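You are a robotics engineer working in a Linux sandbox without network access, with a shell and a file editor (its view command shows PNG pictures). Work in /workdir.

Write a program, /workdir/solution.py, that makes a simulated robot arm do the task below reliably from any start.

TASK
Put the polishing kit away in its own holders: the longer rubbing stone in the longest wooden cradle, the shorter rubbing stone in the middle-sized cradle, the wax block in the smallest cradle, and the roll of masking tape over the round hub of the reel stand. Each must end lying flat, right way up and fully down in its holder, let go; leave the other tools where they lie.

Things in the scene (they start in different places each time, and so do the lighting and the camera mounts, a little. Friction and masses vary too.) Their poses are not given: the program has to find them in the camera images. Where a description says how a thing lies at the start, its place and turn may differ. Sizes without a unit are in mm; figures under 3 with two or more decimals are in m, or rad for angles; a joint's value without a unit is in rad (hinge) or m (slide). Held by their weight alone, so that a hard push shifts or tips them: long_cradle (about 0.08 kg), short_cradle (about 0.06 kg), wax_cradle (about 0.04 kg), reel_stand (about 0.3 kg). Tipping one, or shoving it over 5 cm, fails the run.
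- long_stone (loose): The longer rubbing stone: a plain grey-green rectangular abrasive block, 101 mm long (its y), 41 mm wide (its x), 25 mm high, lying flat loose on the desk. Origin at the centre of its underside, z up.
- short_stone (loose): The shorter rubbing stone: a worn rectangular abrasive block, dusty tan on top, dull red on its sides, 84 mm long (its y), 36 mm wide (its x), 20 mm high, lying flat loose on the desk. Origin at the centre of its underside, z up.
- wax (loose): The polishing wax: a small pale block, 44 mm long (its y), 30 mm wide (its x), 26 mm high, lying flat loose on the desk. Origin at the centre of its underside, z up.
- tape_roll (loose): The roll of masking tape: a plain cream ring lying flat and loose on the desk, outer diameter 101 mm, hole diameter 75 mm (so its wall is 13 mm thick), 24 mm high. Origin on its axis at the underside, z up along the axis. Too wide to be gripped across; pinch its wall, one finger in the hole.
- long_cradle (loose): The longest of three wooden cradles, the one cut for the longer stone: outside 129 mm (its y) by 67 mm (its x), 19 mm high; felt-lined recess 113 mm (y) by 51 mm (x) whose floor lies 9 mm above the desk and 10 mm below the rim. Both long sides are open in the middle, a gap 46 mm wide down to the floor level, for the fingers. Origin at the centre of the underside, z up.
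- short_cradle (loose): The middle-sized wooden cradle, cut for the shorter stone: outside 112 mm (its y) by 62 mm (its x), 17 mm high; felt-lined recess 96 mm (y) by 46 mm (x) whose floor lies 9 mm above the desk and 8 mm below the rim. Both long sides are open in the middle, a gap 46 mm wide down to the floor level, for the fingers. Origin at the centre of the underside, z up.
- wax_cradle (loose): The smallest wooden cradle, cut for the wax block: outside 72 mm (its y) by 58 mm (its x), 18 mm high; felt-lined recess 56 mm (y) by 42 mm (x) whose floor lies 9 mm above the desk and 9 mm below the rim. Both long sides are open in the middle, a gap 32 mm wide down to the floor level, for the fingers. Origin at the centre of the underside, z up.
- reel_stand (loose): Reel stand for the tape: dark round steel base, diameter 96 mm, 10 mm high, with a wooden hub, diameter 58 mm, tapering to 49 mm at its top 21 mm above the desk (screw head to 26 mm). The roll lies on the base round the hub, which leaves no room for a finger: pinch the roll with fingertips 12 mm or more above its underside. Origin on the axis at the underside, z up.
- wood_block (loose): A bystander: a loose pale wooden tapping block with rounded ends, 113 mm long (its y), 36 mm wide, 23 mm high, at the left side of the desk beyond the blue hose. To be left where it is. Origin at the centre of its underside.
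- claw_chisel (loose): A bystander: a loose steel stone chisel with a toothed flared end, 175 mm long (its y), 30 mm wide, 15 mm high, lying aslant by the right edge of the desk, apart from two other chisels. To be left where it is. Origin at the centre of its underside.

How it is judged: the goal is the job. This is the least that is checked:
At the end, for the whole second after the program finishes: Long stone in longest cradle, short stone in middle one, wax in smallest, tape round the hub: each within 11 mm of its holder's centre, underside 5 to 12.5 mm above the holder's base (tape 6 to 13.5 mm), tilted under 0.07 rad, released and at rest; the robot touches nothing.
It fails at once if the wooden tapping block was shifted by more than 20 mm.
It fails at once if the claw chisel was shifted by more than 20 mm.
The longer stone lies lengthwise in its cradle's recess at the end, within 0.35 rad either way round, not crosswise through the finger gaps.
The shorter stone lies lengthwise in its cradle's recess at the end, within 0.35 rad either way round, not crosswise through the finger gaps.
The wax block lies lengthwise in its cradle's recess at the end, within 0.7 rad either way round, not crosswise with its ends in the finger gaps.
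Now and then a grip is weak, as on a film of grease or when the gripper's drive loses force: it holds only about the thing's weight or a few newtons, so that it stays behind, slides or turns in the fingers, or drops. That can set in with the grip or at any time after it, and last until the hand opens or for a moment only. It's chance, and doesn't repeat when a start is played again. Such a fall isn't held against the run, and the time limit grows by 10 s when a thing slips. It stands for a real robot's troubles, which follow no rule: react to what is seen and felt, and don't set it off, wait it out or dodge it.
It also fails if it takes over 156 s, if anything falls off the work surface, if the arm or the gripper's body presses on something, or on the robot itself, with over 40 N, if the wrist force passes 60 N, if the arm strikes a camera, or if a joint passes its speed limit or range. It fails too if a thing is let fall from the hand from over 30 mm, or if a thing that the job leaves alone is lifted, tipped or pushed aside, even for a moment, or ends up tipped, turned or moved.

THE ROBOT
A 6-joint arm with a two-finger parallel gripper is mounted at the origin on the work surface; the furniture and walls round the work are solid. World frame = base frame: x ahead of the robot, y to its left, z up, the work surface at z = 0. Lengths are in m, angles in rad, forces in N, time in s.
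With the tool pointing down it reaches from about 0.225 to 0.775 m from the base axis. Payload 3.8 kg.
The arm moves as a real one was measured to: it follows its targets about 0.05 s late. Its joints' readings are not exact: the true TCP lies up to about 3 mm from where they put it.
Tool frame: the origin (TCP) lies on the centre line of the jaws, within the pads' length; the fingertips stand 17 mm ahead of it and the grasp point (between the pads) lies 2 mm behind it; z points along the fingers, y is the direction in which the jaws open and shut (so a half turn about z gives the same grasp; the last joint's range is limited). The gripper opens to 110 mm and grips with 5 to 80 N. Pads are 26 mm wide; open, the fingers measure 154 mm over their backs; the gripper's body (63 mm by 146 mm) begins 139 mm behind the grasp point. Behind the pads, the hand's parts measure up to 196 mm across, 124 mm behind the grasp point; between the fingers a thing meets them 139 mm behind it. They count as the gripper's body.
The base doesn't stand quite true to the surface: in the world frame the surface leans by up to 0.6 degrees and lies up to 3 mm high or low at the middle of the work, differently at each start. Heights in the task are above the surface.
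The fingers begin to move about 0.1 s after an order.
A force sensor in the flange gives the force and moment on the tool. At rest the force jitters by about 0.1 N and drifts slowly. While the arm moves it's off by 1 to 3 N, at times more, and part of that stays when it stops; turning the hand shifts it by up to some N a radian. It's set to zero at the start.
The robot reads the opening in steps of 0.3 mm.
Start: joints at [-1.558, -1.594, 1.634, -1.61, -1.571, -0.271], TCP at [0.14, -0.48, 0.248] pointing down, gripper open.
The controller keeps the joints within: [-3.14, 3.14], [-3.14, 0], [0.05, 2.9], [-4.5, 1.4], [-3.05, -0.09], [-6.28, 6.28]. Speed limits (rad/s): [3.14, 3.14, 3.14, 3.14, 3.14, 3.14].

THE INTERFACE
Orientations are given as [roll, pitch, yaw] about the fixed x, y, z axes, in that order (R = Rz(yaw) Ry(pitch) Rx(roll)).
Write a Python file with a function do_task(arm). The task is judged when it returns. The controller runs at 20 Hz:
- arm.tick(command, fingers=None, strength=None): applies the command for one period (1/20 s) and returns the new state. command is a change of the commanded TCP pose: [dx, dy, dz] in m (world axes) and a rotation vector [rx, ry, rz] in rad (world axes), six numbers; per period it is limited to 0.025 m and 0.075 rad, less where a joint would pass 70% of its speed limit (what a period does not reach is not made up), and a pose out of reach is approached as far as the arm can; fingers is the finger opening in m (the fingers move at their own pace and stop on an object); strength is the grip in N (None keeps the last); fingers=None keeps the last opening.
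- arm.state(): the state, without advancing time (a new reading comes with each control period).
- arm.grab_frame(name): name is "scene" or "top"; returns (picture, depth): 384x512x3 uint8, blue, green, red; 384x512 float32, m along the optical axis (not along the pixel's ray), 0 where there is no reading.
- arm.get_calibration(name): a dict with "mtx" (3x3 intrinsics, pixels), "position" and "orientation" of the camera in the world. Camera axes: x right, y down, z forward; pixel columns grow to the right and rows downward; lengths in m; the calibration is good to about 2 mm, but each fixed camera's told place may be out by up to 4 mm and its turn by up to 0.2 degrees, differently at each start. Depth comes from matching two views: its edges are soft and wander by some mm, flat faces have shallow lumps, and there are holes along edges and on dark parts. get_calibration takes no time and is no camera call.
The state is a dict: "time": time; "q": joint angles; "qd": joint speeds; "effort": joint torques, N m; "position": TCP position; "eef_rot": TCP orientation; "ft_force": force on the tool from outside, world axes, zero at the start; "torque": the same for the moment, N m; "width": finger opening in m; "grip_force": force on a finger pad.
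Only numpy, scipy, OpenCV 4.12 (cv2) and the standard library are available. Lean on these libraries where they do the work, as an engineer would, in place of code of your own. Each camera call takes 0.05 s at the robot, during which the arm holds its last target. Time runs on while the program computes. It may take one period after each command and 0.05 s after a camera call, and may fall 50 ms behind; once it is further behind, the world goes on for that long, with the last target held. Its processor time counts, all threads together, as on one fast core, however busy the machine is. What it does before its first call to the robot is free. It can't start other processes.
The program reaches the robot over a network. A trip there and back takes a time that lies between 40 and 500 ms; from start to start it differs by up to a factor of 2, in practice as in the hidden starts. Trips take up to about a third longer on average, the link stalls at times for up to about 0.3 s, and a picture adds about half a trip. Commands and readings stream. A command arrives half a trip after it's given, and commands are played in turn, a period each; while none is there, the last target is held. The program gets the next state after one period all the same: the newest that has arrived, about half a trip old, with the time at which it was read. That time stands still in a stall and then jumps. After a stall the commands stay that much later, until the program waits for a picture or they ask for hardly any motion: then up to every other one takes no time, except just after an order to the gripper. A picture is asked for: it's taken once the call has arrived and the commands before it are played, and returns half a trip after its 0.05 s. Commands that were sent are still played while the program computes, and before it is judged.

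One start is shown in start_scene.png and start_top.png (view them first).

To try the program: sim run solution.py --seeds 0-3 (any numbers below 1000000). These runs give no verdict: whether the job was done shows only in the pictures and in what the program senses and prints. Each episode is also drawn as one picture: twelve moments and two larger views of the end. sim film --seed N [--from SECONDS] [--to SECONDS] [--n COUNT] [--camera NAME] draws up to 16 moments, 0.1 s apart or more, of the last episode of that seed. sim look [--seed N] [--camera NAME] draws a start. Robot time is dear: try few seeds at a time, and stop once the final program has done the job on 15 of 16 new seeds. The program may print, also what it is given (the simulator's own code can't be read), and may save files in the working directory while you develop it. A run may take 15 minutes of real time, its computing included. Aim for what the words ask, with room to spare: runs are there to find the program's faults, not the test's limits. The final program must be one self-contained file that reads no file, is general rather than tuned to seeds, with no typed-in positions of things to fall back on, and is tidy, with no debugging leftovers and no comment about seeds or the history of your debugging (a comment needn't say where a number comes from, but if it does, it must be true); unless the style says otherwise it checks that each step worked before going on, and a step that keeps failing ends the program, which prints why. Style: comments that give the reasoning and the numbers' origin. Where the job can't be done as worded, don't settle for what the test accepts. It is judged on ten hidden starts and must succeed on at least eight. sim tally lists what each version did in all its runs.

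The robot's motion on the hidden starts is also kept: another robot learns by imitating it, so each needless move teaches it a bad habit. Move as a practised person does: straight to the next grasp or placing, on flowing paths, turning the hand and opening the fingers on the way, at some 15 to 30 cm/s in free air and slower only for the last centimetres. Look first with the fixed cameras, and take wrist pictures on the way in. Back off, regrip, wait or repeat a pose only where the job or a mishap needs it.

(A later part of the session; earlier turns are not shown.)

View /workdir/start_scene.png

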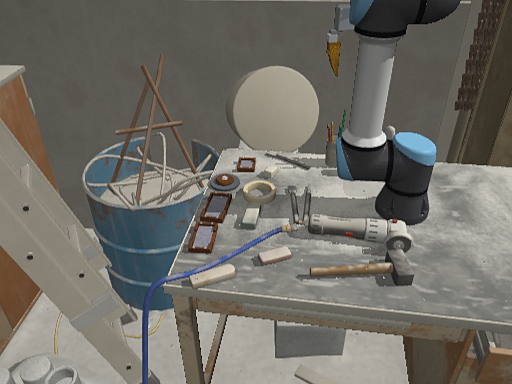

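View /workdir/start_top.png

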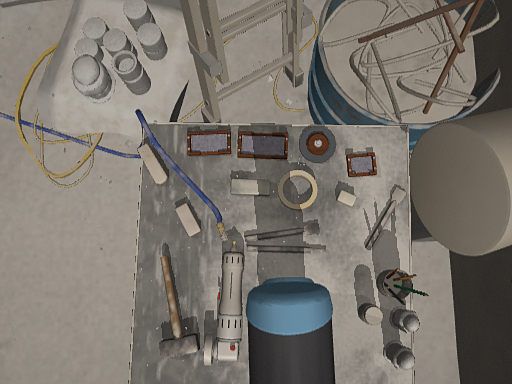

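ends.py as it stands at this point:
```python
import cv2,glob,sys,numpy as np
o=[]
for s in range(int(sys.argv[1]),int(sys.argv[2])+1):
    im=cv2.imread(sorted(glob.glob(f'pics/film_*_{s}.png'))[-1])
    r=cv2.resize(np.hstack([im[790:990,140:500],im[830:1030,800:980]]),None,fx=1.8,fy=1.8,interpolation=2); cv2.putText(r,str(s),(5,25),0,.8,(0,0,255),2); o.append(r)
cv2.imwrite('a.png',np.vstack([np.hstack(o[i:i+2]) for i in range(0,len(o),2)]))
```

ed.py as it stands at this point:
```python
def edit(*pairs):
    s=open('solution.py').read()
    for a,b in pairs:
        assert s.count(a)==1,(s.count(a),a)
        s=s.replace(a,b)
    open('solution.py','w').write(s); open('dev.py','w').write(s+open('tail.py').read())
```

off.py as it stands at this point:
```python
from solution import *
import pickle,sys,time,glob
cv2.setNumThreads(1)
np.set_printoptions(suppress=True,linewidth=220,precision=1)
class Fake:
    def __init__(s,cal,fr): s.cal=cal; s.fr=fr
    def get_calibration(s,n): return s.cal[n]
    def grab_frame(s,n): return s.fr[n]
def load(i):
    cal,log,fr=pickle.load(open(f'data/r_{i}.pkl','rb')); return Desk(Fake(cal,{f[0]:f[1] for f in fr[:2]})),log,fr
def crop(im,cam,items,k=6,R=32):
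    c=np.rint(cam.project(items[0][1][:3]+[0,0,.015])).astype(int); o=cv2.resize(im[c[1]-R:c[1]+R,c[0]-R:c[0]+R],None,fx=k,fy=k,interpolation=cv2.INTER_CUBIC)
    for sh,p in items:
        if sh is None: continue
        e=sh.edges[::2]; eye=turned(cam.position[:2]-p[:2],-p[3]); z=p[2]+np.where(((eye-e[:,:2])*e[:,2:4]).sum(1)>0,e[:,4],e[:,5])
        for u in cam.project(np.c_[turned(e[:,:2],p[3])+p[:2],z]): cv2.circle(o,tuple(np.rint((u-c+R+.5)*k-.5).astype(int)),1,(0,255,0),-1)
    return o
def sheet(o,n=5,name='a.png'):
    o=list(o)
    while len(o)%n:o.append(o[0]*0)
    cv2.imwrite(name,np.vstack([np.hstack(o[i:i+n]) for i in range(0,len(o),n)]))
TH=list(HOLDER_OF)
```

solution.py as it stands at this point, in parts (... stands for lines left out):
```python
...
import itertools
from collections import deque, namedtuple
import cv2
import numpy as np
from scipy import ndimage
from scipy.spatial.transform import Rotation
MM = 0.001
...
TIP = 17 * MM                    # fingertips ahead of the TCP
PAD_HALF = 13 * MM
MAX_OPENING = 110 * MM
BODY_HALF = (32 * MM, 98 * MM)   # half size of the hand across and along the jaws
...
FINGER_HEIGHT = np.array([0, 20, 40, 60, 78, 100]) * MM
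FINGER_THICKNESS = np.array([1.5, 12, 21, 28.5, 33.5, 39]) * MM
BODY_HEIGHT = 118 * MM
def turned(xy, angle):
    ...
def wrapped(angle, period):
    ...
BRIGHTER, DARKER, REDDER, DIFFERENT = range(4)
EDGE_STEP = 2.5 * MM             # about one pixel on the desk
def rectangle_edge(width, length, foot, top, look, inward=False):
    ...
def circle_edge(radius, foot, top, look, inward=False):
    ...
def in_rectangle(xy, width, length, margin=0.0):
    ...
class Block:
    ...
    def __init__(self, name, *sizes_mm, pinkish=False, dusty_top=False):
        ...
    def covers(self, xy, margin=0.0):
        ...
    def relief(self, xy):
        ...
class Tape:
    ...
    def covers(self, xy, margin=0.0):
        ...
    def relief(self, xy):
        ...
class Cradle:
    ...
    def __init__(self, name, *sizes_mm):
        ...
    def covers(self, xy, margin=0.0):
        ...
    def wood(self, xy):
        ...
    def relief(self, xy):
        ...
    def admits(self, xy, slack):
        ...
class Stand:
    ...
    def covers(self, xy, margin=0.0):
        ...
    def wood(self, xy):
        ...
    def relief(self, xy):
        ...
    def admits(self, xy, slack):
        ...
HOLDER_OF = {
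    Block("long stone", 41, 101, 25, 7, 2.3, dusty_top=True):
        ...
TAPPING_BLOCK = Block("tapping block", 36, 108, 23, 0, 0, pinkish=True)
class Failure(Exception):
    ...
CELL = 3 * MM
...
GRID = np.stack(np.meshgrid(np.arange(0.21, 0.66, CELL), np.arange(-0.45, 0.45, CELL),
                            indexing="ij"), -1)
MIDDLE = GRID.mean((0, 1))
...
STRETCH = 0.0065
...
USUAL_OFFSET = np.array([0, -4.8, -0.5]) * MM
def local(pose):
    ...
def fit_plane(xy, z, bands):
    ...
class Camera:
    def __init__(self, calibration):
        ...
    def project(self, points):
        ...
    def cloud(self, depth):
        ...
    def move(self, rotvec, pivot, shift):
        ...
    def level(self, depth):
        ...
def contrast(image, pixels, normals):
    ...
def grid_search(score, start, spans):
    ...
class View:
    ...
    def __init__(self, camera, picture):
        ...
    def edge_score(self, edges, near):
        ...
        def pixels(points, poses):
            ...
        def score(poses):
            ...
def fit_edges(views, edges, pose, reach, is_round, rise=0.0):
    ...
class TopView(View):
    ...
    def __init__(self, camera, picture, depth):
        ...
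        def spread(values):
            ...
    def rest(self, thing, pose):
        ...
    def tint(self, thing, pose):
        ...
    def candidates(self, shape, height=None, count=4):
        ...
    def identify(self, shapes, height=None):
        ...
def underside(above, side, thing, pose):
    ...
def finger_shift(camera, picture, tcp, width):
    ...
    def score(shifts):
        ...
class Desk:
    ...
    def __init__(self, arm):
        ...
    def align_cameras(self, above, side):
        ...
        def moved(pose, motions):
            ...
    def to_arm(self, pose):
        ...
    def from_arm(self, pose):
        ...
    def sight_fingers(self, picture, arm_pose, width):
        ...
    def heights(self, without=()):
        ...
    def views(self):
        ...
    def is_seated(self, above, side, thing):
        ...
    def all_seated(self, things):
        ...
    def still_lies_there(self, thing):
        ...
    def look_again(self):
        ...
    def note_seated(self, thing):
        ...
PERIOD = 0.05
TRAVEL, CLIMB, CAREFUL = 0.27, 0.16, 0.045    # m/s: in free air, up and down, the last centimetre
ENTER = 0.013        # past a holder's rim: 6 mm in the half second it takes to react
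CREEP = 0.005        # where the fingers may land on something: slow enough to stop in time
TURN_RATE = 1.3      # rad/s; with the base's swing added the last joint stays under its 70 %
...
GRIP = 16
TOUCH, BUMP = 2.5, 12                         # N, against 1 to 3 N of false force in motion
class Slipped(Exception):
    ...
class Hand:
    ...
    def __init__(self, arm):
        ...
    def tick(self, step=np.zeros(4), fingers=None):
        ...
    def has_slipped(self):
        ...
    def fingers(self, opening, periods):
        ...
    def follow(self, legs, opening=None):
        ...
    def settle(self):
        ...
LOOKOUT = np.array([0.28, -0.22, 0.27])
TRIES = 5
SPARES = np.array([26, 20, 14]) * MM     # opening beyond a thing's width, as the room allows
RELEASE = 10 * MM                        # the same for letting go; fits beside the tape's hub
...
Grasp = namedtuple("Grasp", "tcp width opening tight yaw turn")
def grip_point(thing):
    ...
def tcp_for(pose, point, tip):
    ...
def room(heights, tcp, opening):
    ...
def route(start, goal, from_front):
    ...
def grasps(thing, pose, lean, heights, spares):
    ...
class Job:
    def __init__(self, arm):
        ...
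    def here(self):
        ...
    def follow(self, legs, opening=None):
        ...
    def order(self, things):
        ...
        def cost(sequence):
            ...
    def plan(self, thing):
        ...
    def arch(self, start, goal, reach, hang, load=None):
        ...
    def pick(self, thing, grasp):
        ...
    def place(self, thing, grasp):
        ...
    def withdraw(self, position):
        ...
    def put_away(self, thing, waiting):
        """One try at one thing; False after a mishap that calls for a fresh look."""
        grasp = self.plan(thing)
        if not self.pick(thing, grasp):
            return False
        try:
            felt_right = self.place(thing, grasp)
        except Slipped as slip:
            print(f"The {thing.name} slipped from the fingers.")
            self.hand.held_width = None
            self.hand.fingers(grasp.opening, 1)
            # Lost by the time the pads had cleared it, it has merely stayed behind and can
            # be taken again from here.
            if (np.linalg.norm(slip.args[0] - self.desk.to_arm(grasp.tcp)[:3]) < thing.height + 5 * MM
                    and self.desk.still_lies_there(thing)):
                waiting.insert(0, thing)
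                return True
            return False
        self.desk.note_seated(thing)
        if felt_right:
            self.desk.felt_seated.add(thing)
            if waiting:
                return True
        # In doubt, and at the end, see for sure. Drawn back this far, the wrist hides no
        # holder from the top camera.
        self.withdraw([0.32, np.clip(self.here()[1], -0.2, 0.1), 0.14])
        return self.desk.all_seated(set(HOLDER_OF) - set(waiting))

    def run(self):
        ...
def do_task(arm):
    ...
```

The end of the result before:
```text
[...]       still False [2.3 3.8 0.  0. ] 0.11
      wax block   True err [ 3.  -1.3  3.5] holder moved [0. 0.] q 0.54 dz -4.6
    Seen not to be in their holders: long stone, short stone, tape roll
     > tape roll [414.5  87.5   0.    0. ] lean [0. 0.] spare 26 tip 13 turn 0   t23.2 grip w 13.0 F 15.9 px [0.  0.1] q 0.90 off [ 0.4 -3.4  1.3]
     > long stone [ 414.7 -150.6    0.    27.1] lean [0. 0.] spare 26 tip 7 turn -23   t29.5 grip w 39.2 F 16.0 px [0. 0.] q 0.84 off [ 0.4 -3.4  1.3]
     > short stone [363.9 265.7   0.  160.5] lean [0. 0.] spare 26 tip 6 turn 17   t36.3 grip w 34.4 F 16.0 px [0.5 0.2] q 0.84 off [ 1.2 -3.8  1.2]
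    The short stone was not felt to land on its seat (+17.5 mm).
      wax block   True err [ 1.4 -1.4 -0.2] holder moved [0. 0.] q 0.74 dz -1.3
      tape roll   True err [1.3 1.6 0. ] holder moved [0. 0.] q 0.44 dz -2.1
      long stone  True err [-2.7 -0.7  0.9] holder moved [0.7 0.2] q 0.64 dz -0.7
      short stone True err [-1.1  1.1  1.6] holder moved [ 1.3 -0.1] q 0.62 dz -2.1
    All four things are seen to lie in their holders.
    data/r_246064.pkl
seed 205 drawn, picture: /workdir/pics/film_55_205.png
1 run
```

```bash
cd /workdir; sim run solution.py --seeds 300-307 | grep -v "drawn\|printed"; python3 ends.py 300 307
```

View /workdir/a.png

```text
seed 300: ran (32.25 s, 1.39 s of it while the program computed)
  peaks (forces smoothed over 0.04 s; joint_speed as a share of its limit): {'wrist_N': 8.41, 'joint_speed': 0.52}
    All four things are seen to lie in their holders.
seed 301: ran (41.65 s, 2.2 s of it while the program computed)
  peaks (forces smoothed over 0.04 s; joint_speed as a share of its limit): {'wrist_N': 14.91, 'joint_speed': 0.47}
    The short stone slipped from the fingers.
    Seen not to be in their holders: short stone, tape roll
    All four things are seen to lie in their holders.
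seed 302: ran (35.18 s, 1.41 s of it while the program computed)
  peaks (forces smoothed over 0.04 s; joint_speed as a share of its limit): {'wrist_N': 36.11, 'joint_speed': 0.6}
    The long stone was not felt to land on its seat (+15.6 mm).
    All four things are seen to lie in their holders.
seed 303: ran (32.77 s, 1.38 s of it while the program computed)
  peaks (forces smoothed over 0.04 s; joint_speed as a share of its limit): {'wrist_N': 14.29, 'joint_speed': 0.52}
    All four things are seen to lie in their holders.
seed 304: ran (33.12 s, 1.39 s of it while the program computed)
  peaks (forces smoothed over 0.04 s; joint_speed as a share of its limit): {'wrist_N': 13.71, 'joint_speed': 0.49}
    All four things are seen to lie in their holders.
seed 305: ran (34.11 s, 1.43 s of it while the program computed)
  peaks (forces smoothed over 0.04 s; joint_speed as a share of its limit): {'wrist_N': 6.66, 'joint_speed': 0.55}
    All four things are seen to lie in their holders.
seed 306: ran (37.72 s, 2.4 s of it while the program computed)
  peaks (forces smoothed over 0.04 s; joint_speed as a share of its limit): {'wrist_N': 25.24, 'joint_speed': 0.49}
    The tape roll slipped from the fingers.
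    Seen not to be in their holders: long stone, short stone
    All four things are seen to lie in their holders.
seed 307: ran (33.51 s, 1.36 s of it while the program computed)
  peaks (forces smoothed over 0.04 s; joint_speed as a share of its limit): {'wrist_N': 5.23, 'joint_speed': 0.42}
    All four things are seen to lie in their holders.
8 run
```

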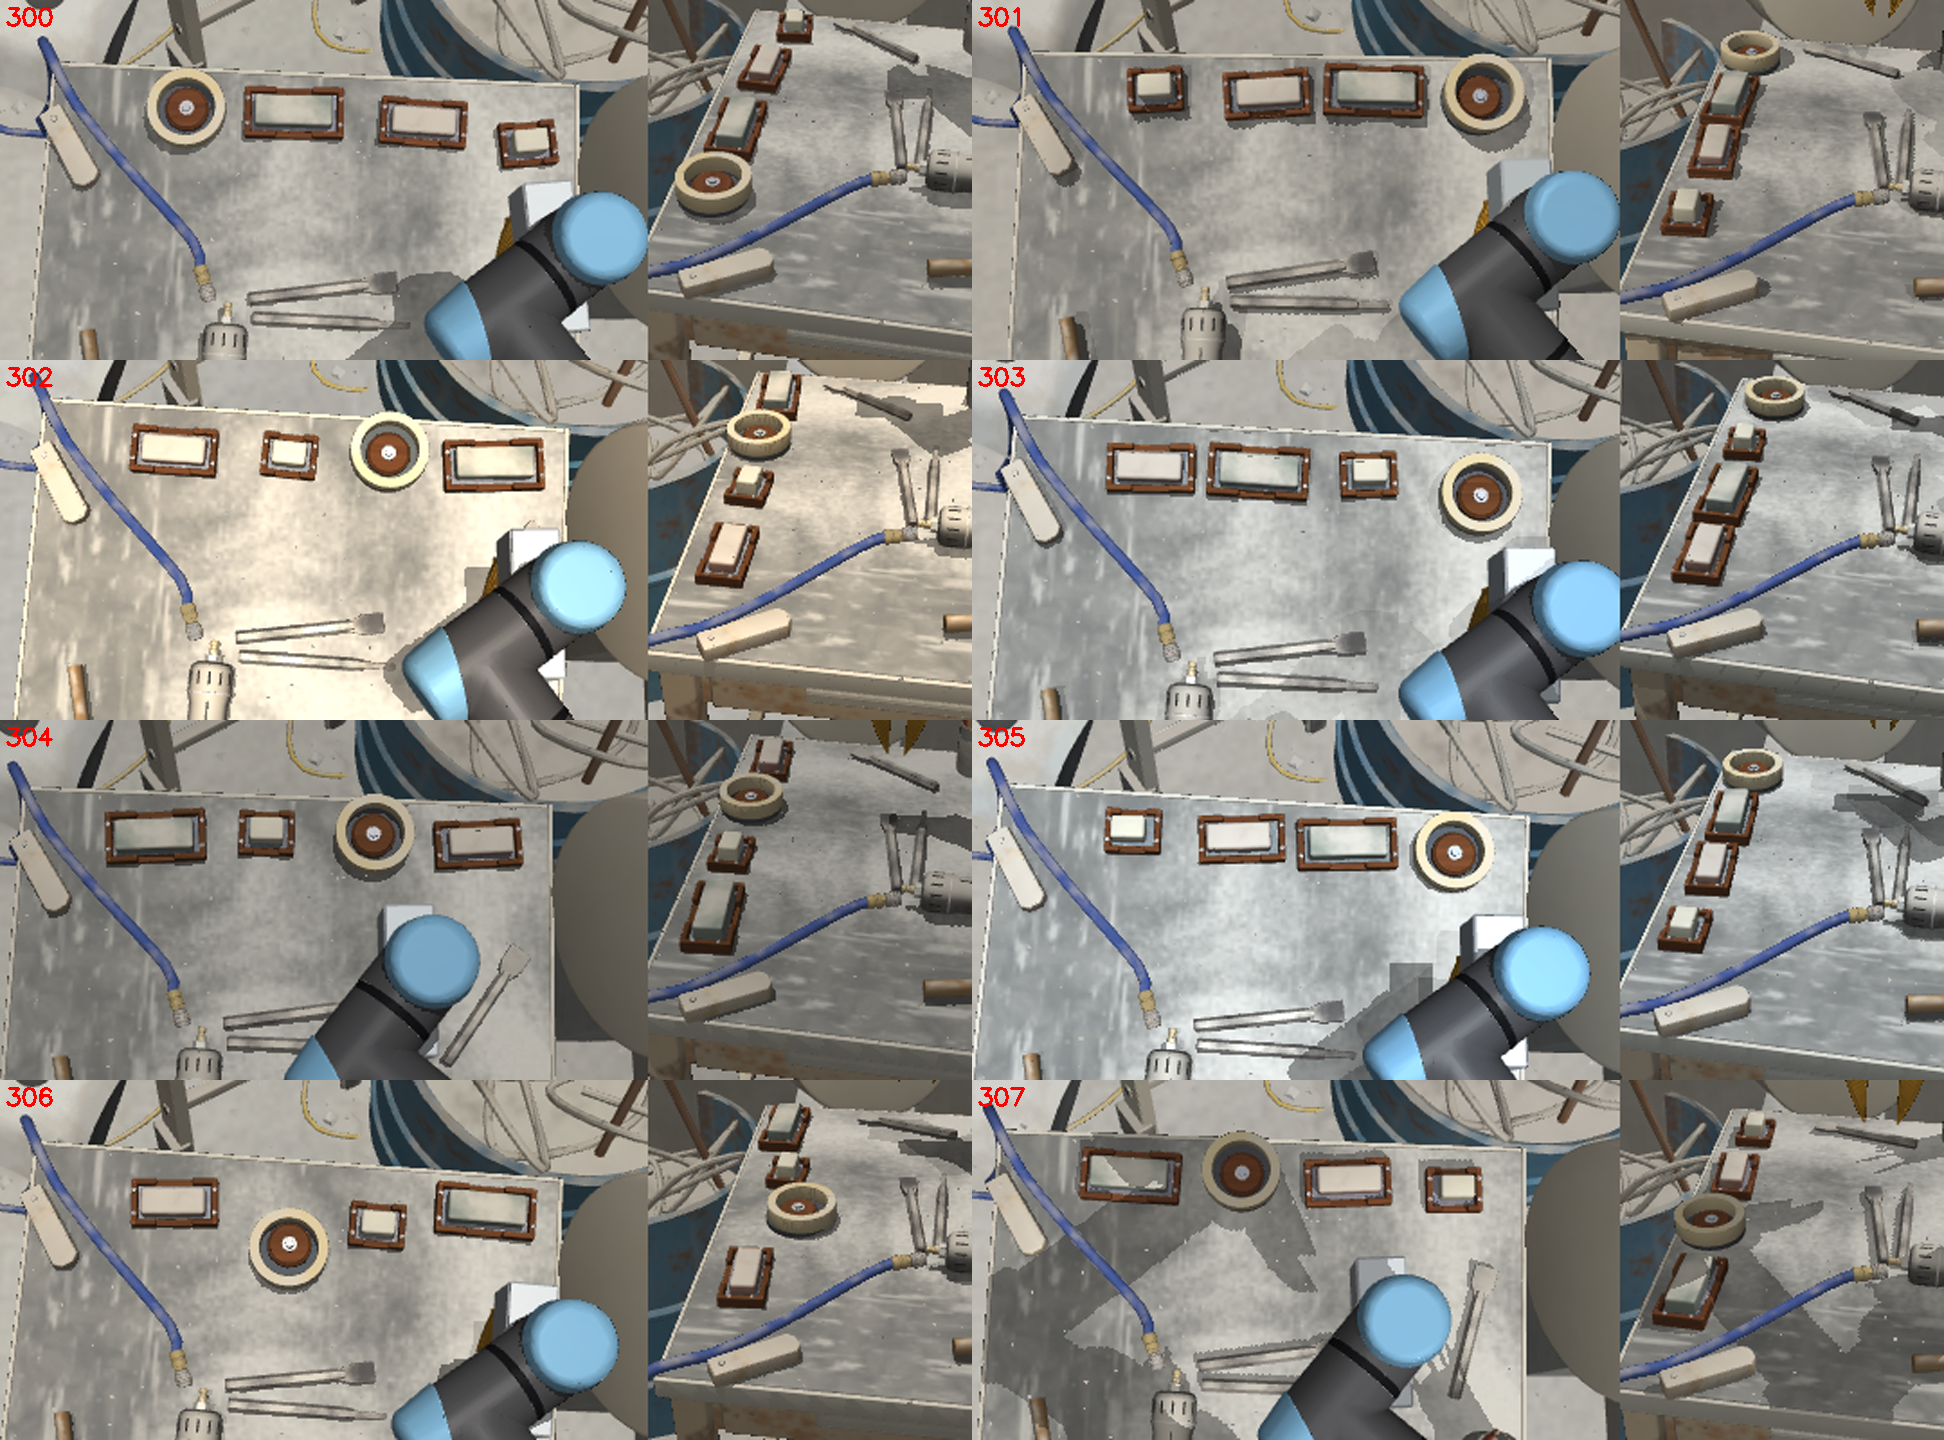

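```bash
cd /workdir; sim run solution.py --seeds 308-315 | grep -v "drawn\|printed"; python3 ends.py 308 315; sim tally | tail -1; grep -n -i "seed\|debug\|open(\|pickle" solution.py
```

View /workdir/a.png

```text
seed 308: ran (32.49 s, 1.37 s of it while the program computed)
  peaks (forces smoothed over 0.04 s; joint_speed as a share of its limit): {'wrist_N': 6.01, 'joint_speed': 0.46}
    All four things are seen to lie in their holders.
seed 309: ran (51.35 s, 3.51 s of it while the program computed)
  peaks (forces smoothed over 0.04 s; joint_speed as a share of its limit): {'wrist_N': 14.19, 'joint_speed': 0.55}
    The short stone slipped from the fingers.
    Seen not to be in their holders: long stone, short stone, wax block, tape roll
    The short stone slipped from the fingers.
    Seen not to be in their holders: long stone, short stone, wax block, tape roll
    All four things are seen to lie in their holders.
seed 310: ran (32.62 s, 1.39 s of it while the program computed)
  peaks (forces smoothed over 0.04 s; joint_speed as a share of its limit): {'wrist_N': 14.52, 'joint_speed': 0.46}
    All four things are seen to lie in their holders.
seed 311: ran (43.59 s, 2.27 s of it while the program computed)
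  peaks (forces smoothed over 0.04 s; joint_speed as a share of its limit): {'wrist_N': 12.85, 'joint_speed': 0.51}
    The short stone slipped from the fingers.
    Seen not to be in their holders: short stone, wax block
    All four things are seen to lie in their holders.
seed 312: ran (31.0 s, 1.37 s of it while the program computed)
  peaks (forces smoothed over 0.04 s; joint_speed as a share of its limit): {'wrist_N': 7.19, 'joint_speed': 0.28}
    All four things are seen to lie in their holders.
seed 313: ran (31.96 s, 1.38 s of it while the program computed)
  peaks (forces smoothed over 0.04 s; joint_speed as a share of its limit): {'wrist_N': 15.31, 'joint_speed': 0.51}
    All four things are seen to lie in their holders.
seed 314: ran (38.39 s, 1.45 s of it while the program computed)
  peaks (forces smoothed over 0.04 s; joint_speed as a share of its limit): {'wrist_N': 5.69, 'joint_speed': 0.38}
    The short stone slipped from the fingers.
    All four things are seen to lie in their holders.
seed 315: ran (32.7 s, 1.37 s of it while the program computed)
  peaks (forces smoothed over 0.04 s; joint_speed as a share of its limit): {'wrist_N': 32.04, 'joint_speed': 0.46}
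    All four things are seen to lie in their holders.
8 run
version 14, solution.py as it stands: 16 runs, on seeds 300-315; peak wrist force 36 N, highest fall 0 mm, largest shift of a thing to be left alone 0 mm
```

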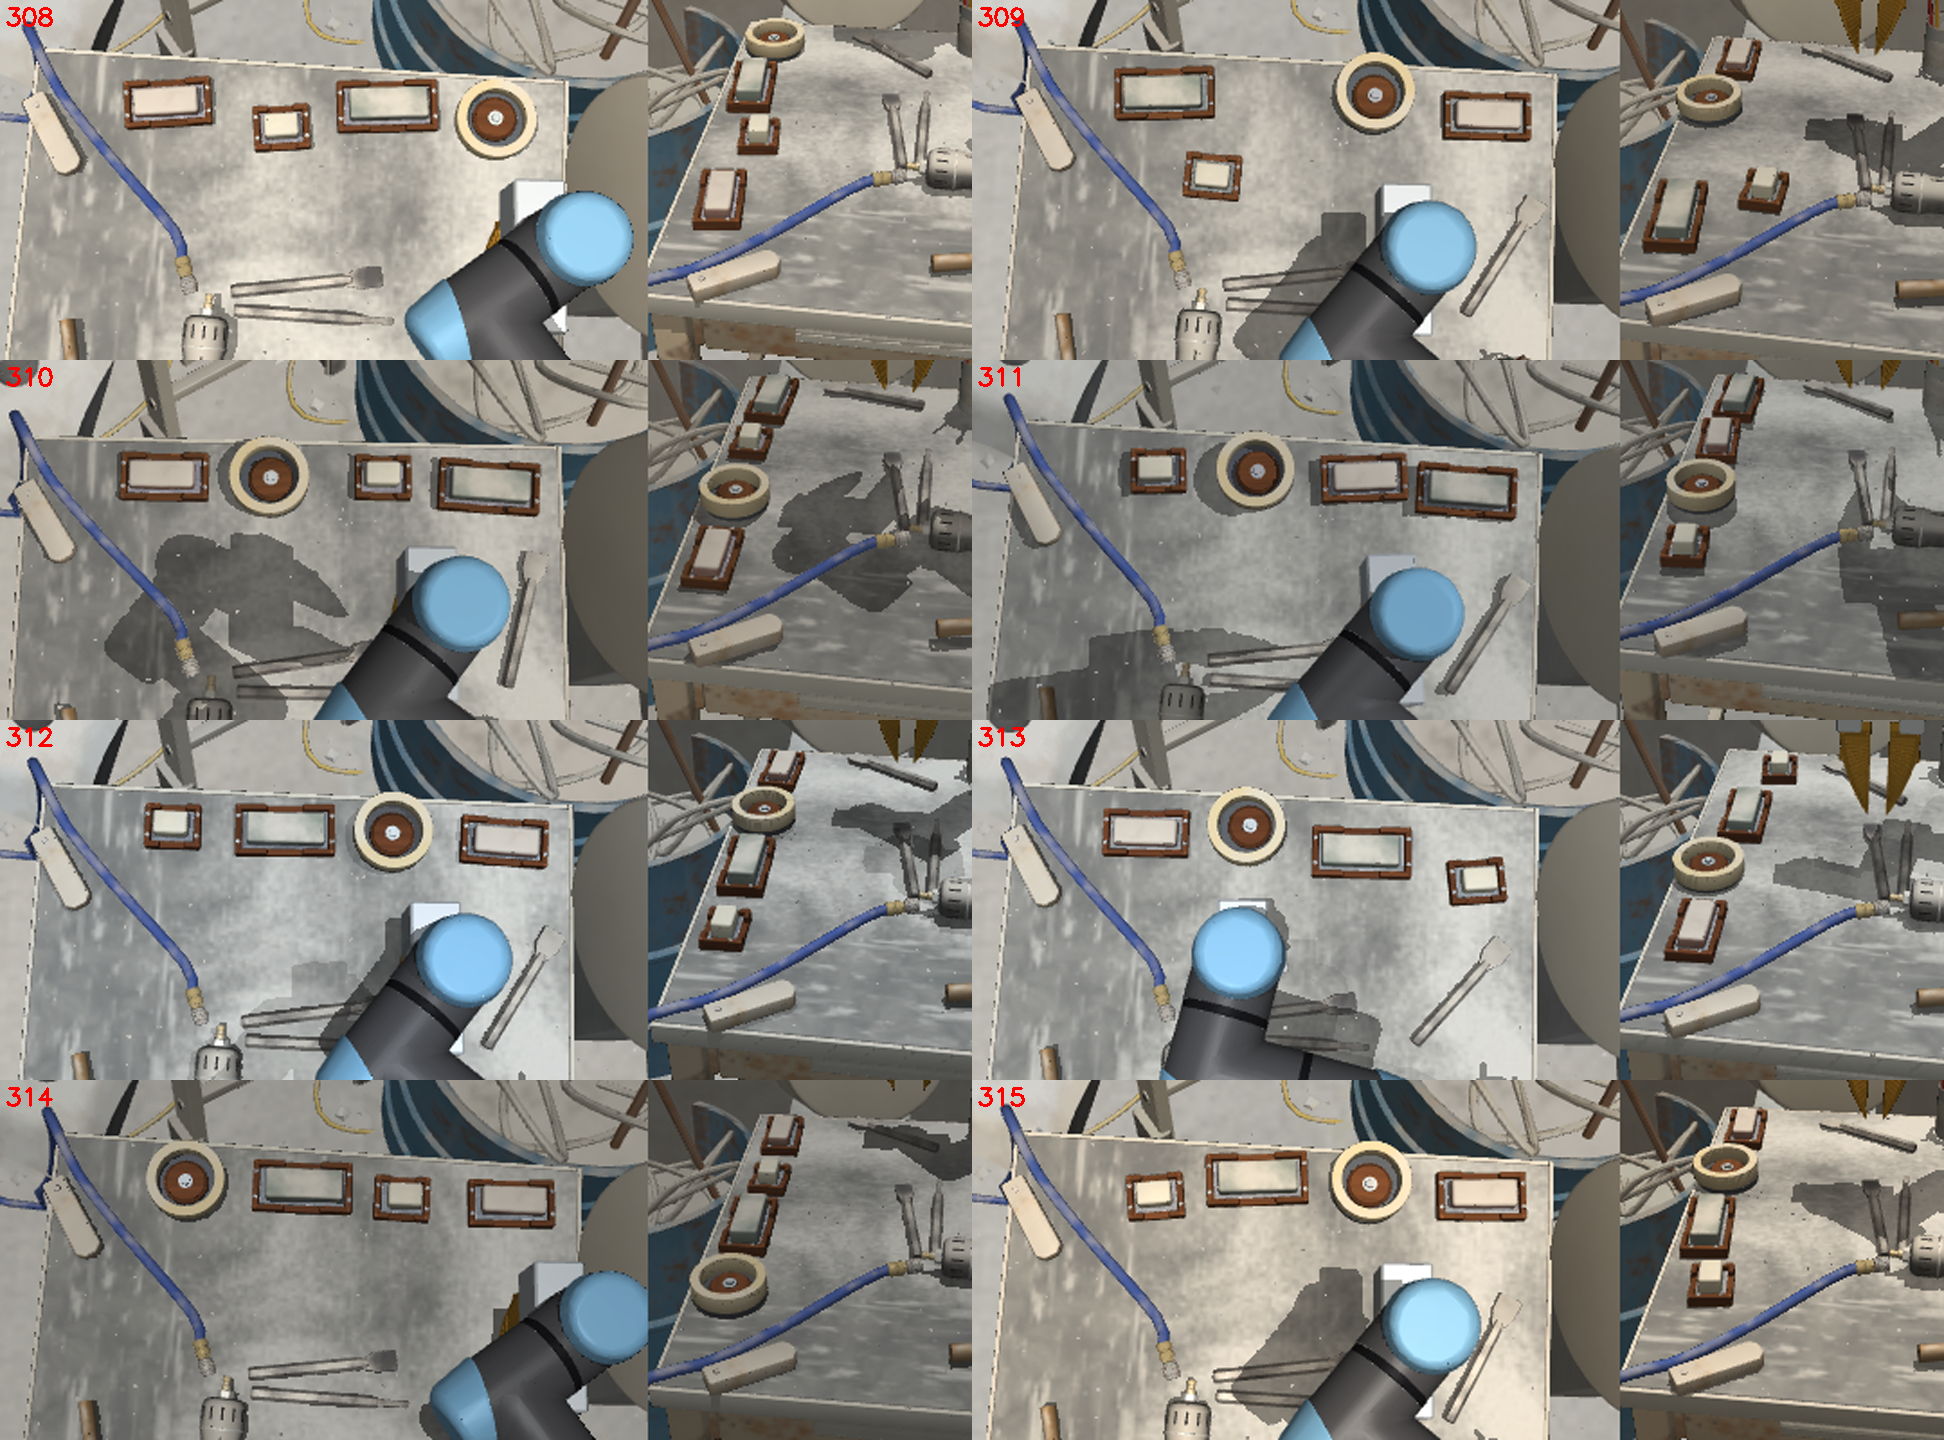

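```bash
cd /workdir; a=$(sim film --seed 309 --from 0 --to 51 --n 4 --camera top | grep -o '/workdir.*png'); b=$(sim film --seed 306 --from 0 --to 37 --n 4 --camera top | grep -o '/workdir.*png'); python3 -c "
import cv2,numpy as np; cv2.imwrite('a.png',cv2.resize(np.vstack([cv2.imread('$a'),cv2.imread('$b')]),None,fx=1.6,fy=1.6,interpolation=2))"
```

View /workdir/a.png

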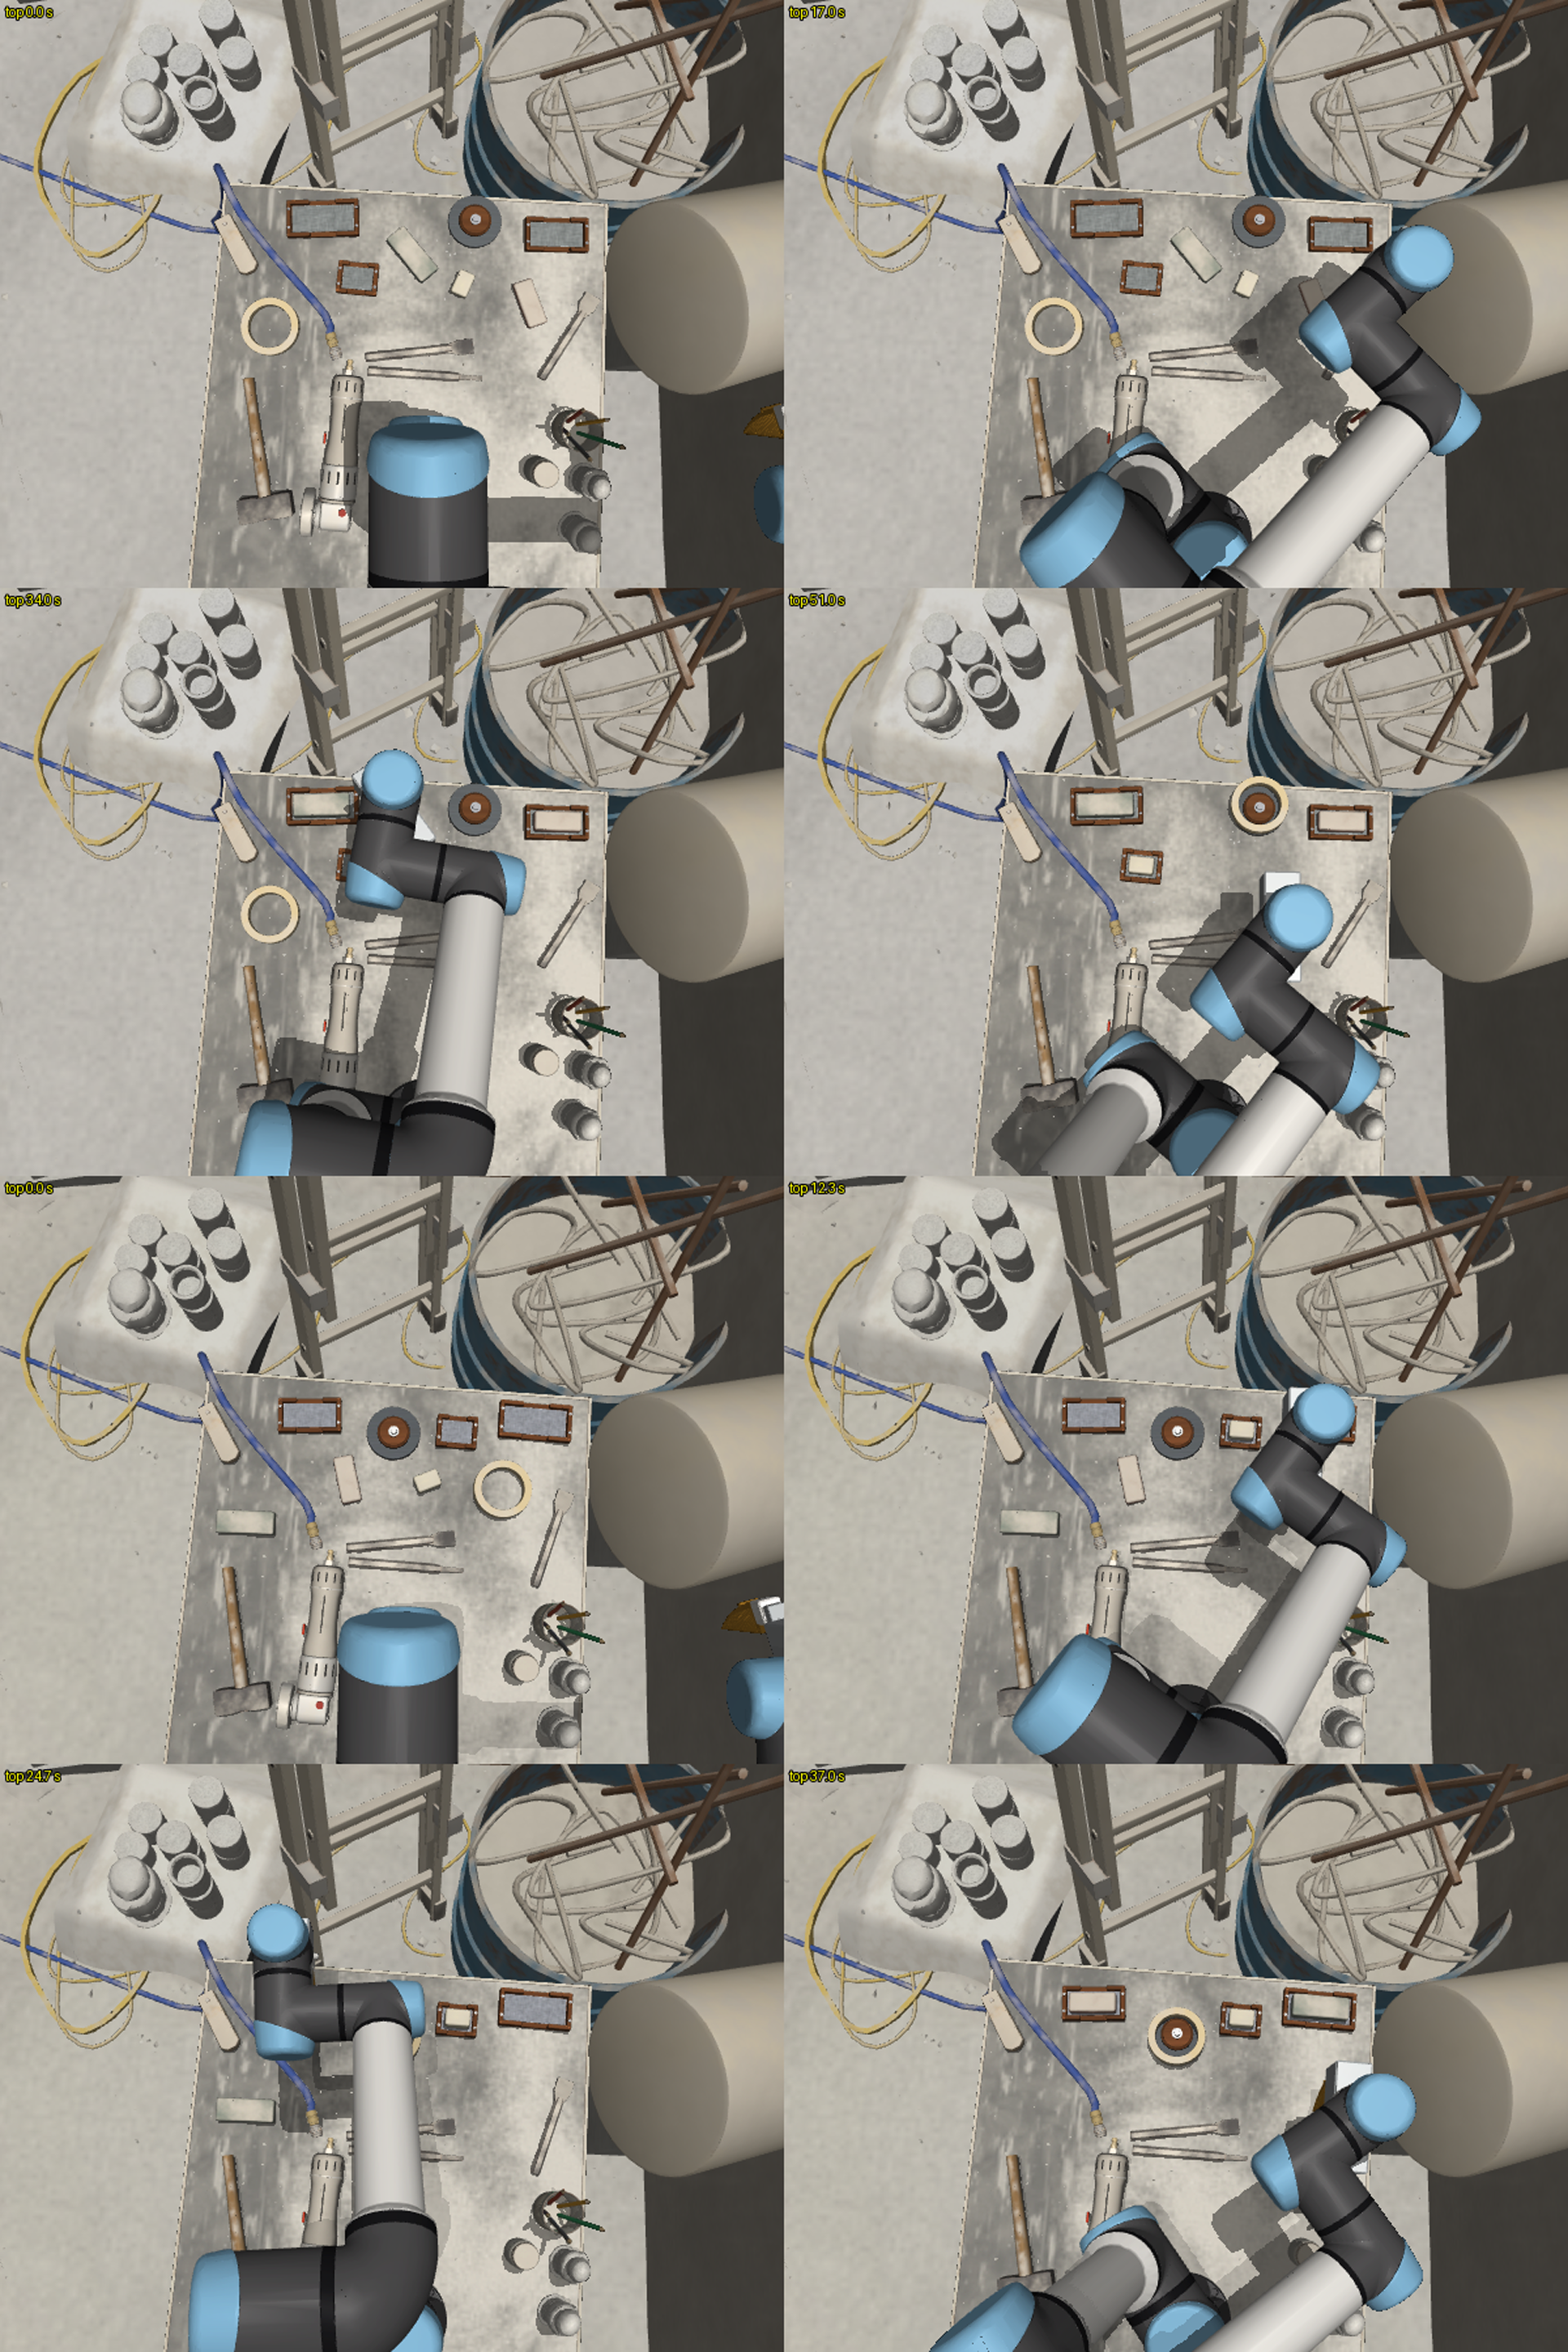

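```bash
cd /workdir; a=$(sim film --seed 306 --from 12.4 --to 15.4 --n 16 --camera scene | grep -o '/workdir.*png'); python3 -c "
import cv2,numpy as np; im=cv2.imread('$a'); h,w=im.shape[0]//4,im.shape[1]//4
cv2.imwrite('a.png',np.vstack([np.hstack([cv2.resize(im[r*h+int(.3*h):r*h+int(.62*h),c*w+int(.36*w):c*w+int(.62*w)],(400,370),interpolation=2) for c in range(4)]) for r in range(4)]))"
```

View /workdir/a.png

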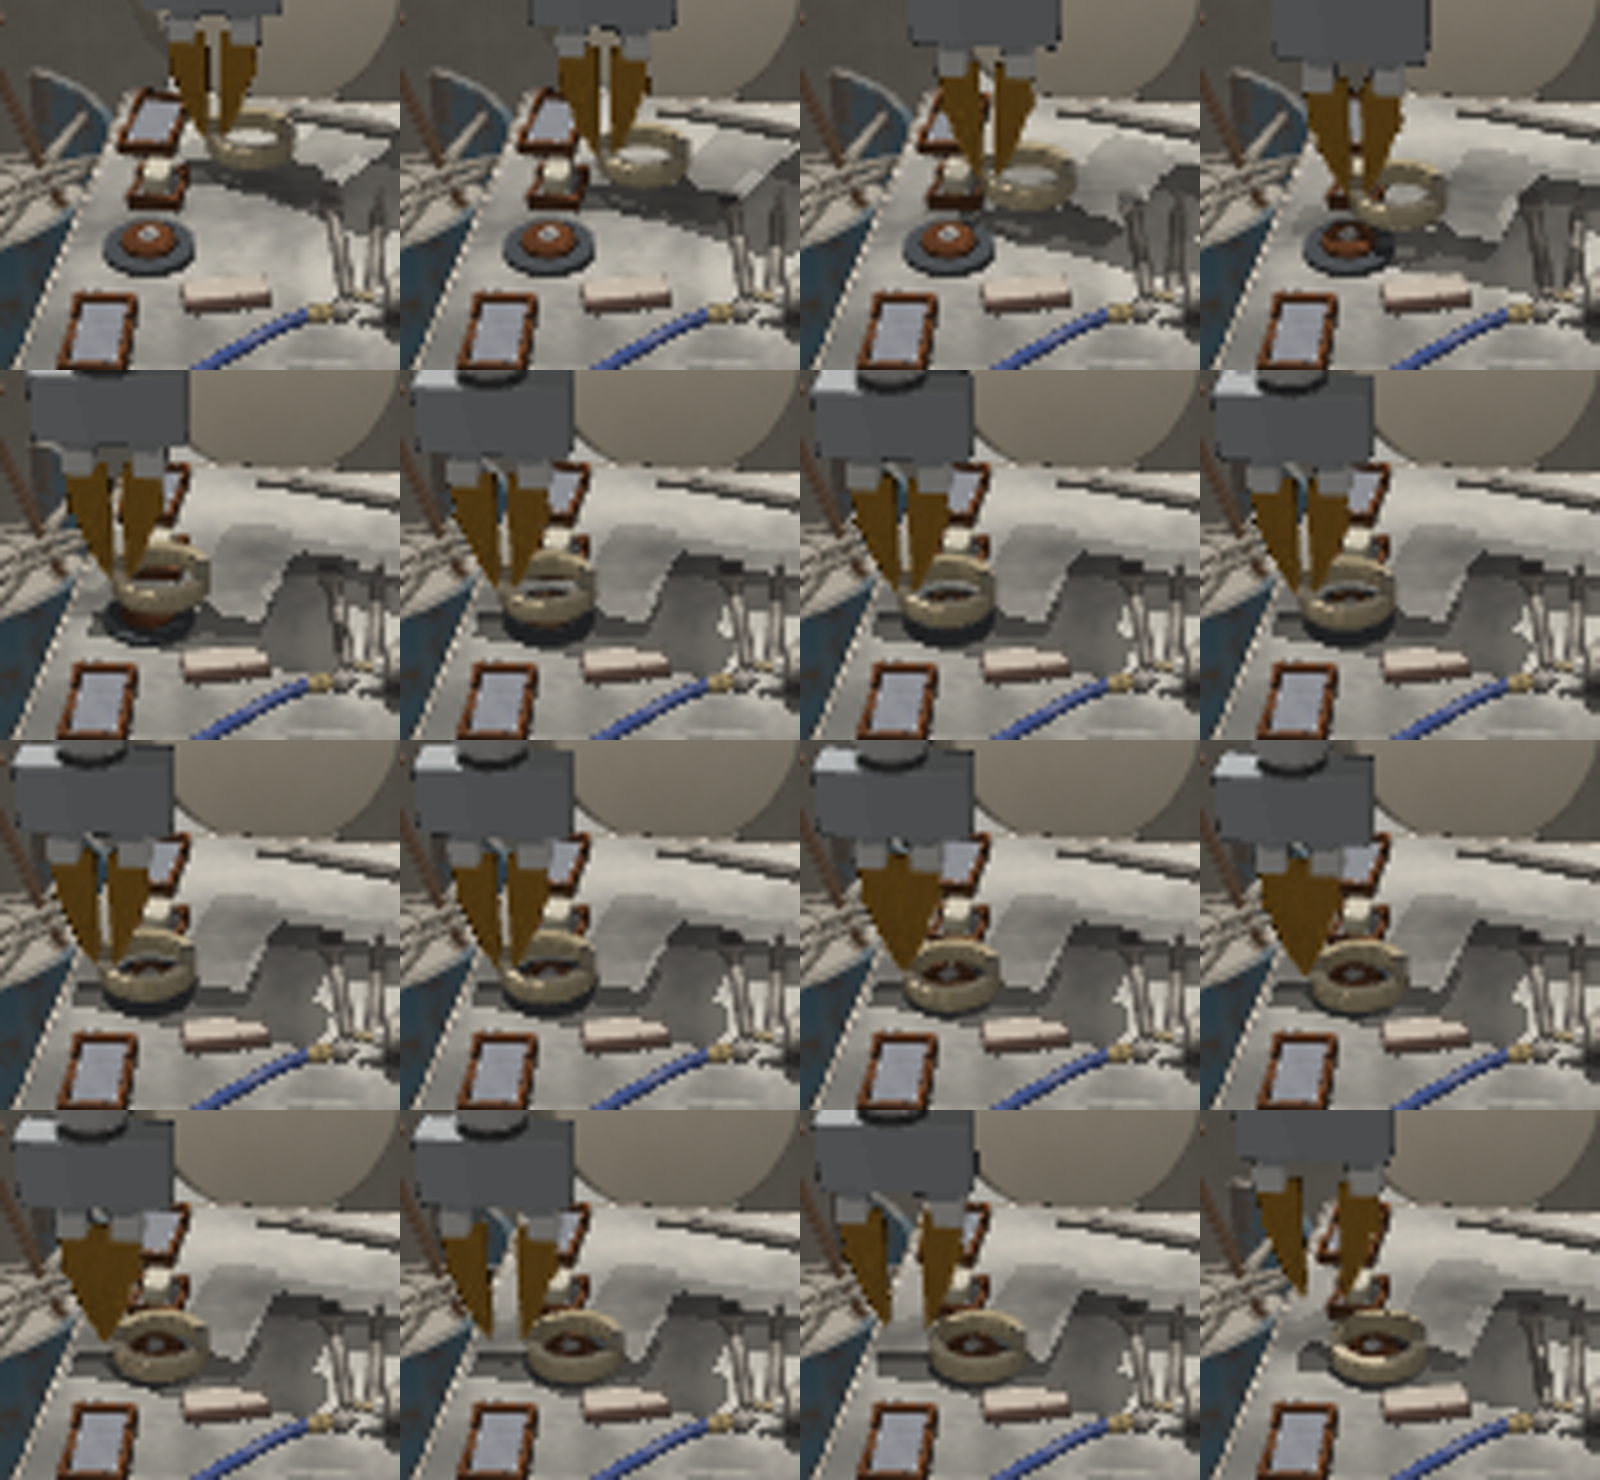

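```bash
cd /workdir; cp solution.py data/v14.py; python3 - <<'E'
from ed import edit
s=open('solution.py').read()
i=s.index("            self.hand.fingers(grasp.opening, 1)"); j=s.index("        self.desk.note_seated(thing)\n        if felt")
edit((s[i:j],'''            # Lost by the time the pads had cleared it, it has merely stayed behind and can
            # be taken again from here. Otherwise the fingers stay shut for now, as they may
            # be low beside it.
            if np.linalg.norm(slip.args[0] - self.desk.to_arm(grasp.tcp)[:3]) < thing.height + 5 * MM:
                self.hand.fingers(grasp.opening, 1)
                if self.desk.still_lies_there(thing):
                    waiting.insert(0, thing)
                    return True
            return False
'''))
E
cat dev.py - > dev3.py <<'E'
_place=Job.place; _n={}
def _place2(s,t,g):
    r=s.arm; _n[t]=_n.get(t,0)+1; z0=s.hand.pose[2]; p0=s.hand.pose[:2].copy(); st={'k':None}
    if _n[t]==1 and t.name in('tape roll','short stone'):
        def tick(c,f=None,x=None):
            due=(np.linalg.norm(s.hand.pose[:2]-p0)>.06 and c[2]<0 and s.hand.pose[2]<z0+.033) if t.is_round else True
            if st['k'] is None and due: st['k']=0; f=g.width+.005; print('  FORCED')
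            elif st['k'] is not None:
                st['k']+=1
                if st['k']==(3 if t.is_round else 7): f=0.; del r.tick
            return _Rec.tick(r,c,f,x)
        r.tick=tick
    return _place(s,t,g)
Job.place=_place2
E
sim run dev3.py --seeds 306 | grep -v "False err.*dz -[12][0-9]"; sim run solution.py --seeds 316-317 | grep -v "drawn\|printed"; python3 ends.py 316 317; sim tally | tail -3; diff data/v14.py solution.py; python3 - <<'E'
from off import *
import os
i=max(glob.glob('data/r_*'),key=os.path.getmtime)[7:13]; D,log,fr=load(i); A=TopView(D.top,*[f for f in fr if f[0]=='top'][-1][1]); h=HOLDER_OF[TH[3]]
print('stand moved',(fit_edges([A],h.edges_when_full,A.candidates(h)[0][1],4*MM,True)[0]-D.pose[h])[:2]*1e3)
E
```

View /workdir/a.png

```text
seed 306: ran (46.15 s, 3.91 s of it while the program computed)
  peaks (forces smoothed over 0.04 s; joint_speed as a share of its limit): {'wrist_N': 17.53, 'joint_speed': 0.49}
  printed:
     > wax block [426.4 -30.    0.   21.8] lean [0. 0.] spare 26 tip 12 turn -25   t6.1 grip w 28.8 F 16.0 px [-0.5  0.5] q 0.79 off [-1.4 -5.9  1.9]
     > tape roll [ 415.7 -161.9    0.     0. ] lean [0. 0.] spare 26 tip 13 turn 0   t11.9 grip w 13.8 F 15.8 px [-0.4 -0.1] q 0.85 off [-2.2 -5.6  1.9]
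      FORCED
    The tape roll slipped from the fingers.
      wax block   True err [ 0.2 -0.7  1.4] holder moved [-0.1 -0.1] q 0.76 dz -0.9
      tape roll   True err [-4.   3.8  0. ] holder moved [0. 0.] q 0.71 dz -0.7
    Seen not to be in their holders: long stone, short stone
     > short stone [426.4 110.9   0.  102.9] lean [0. 0.] spare 26 tip 6 turn 78   t21.5 grip w 34.7 F 16.0 px [ 0.5 -0.5] q 0.82 off [-1.4 -4.6  1.8]
      FORCED
    The short stone slipped from the fingers.
      wax block   True err [ 0.  -0.9  1.4] holder moved [0. 0.] q 0.76 dz -1.2
      tape roll   True err [-4.2  3.8  0. ] holder moved [0. 0.] q 0.71 dz -1.2
    Seen not to be in their holders: long stone, short stone
     > short stone [425.8 111.5   0.  103.4] lean [0. 0.] spare 26 tip 6 turn 77   t30.2 grip w 34.7 F 16.0 px [ 0.2 -0.1] q 0.82 off [-1.1 -4.4  1.7]
     > long stone [344.8 282.9   0.   -0.7] lean [0. 0.] spare 26 tip 7 turn -3   t36.7 grip w 39.2 F 16.0 px [0.3 0.2] q 0.91 off [-0.6 -4.9  1.6]
      wax block   True err [ 0.  -0.7  1.2] holder moved [ 0.  -0.1] q 0.76 dz -1.2
      tape roll   True err [-4.2  3.8  0. ] holder moved [0. 0.] q 0.71 dz -0.8
      long stone  True err [ 0.9 -0.4  0.3] holder moved [ 0.6 -0.3] q 0.79 dz -2.4
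      short stone True err [-1.1  2.3 -0.7] holder moved [0.6 0.3] q 0.73 dz -1.3
    All four things are seen to lie in their holders.
    data/r_319366.pkl
seed 306 drawn, picture: /workdir/pics/film_72_306.png
1 run
seed 316: ran (32.56 s, 1.24 s of it while the program computed)
  peaks (forces smoothed over 0.04 s; joint_speed as a share of its limit): {'wrist_N': 10.15, 'joint_speed': 0.54}
    All four things are seen to lie in their holders.
seed 317: ran (31.52 s, 1.32 s of it while the program computed)
  peaks (forces smoothed over 0.04 s; joint_speed as a share of its limit): {'wrist_N': 7.88, 'joint_speed': 0.48}
    All four things are seen to lie in their holders.
2 run
version 14, solution.py: 16 runs, on seeds 300-315; peak wrist force 36 N, highest fall 0 mm, largest shift of a thing to be left alone 0 mm
version 15, dev3.py: 1 runs, on seeds 306; peak wrist force 18 N, highest fall 2 mm, largest shift of a thing to be left alone 0 mm
version 16, solution.py as it stands: 2 runs, on seeds 316-317; peak wrist force 10 N, highest fall 0 mm, largest shift of a thing to be left alone 0 mm
906d905
<             self.hand.fingers(grasp.opening, 1)
908,912c907,913
<             # be taken again from here.
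<             if (np.linalg.norm(slip.args[0] - self.desk.to_arm(grasp.tcp)[:3]) < thing.height + 5 * MM
<                     and self.desk.still_lies_there(thing)):
<                 waiting.insert(0, thing)
<                 return True
---
>             # be taken again from here. Otherwise the fingers stay shut for now, as they may
>             # be low beside it.
>             if np.linalg.norm(slip.args[0] - self.desk.to_arm(grasp.tcp)[:3]) < thing.height + 5 * MM:
>                 self.hand.fingers(grasp.opening, 1)
>                 if self.desk.still_lies_there(thing):
>                     waiting.insert(0, thing)
>                     return True
stand moved [0.3 0.1]
```

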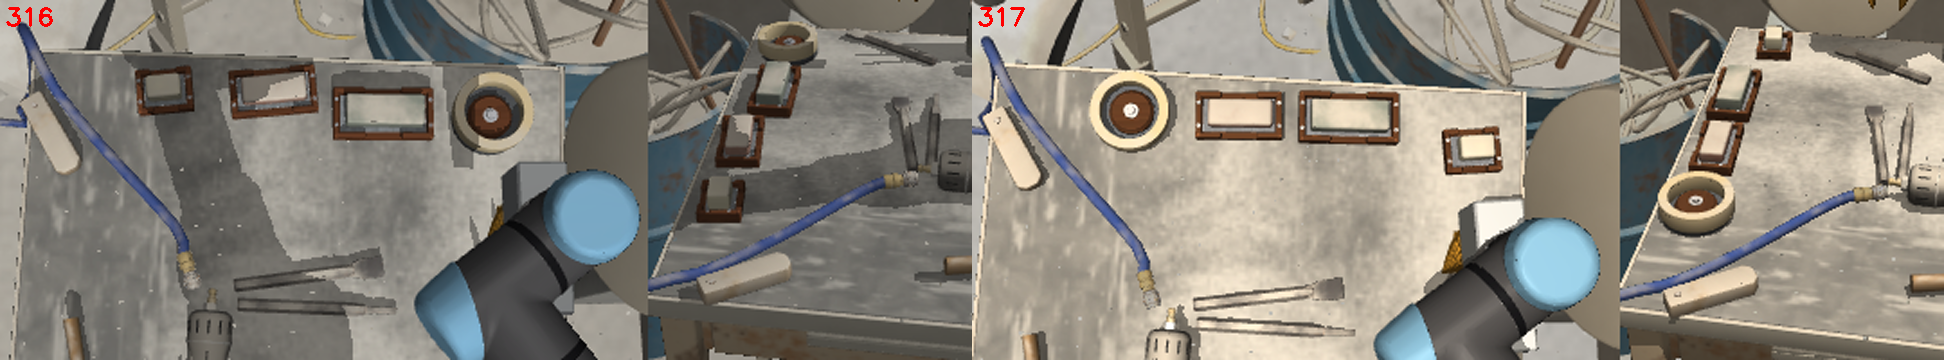

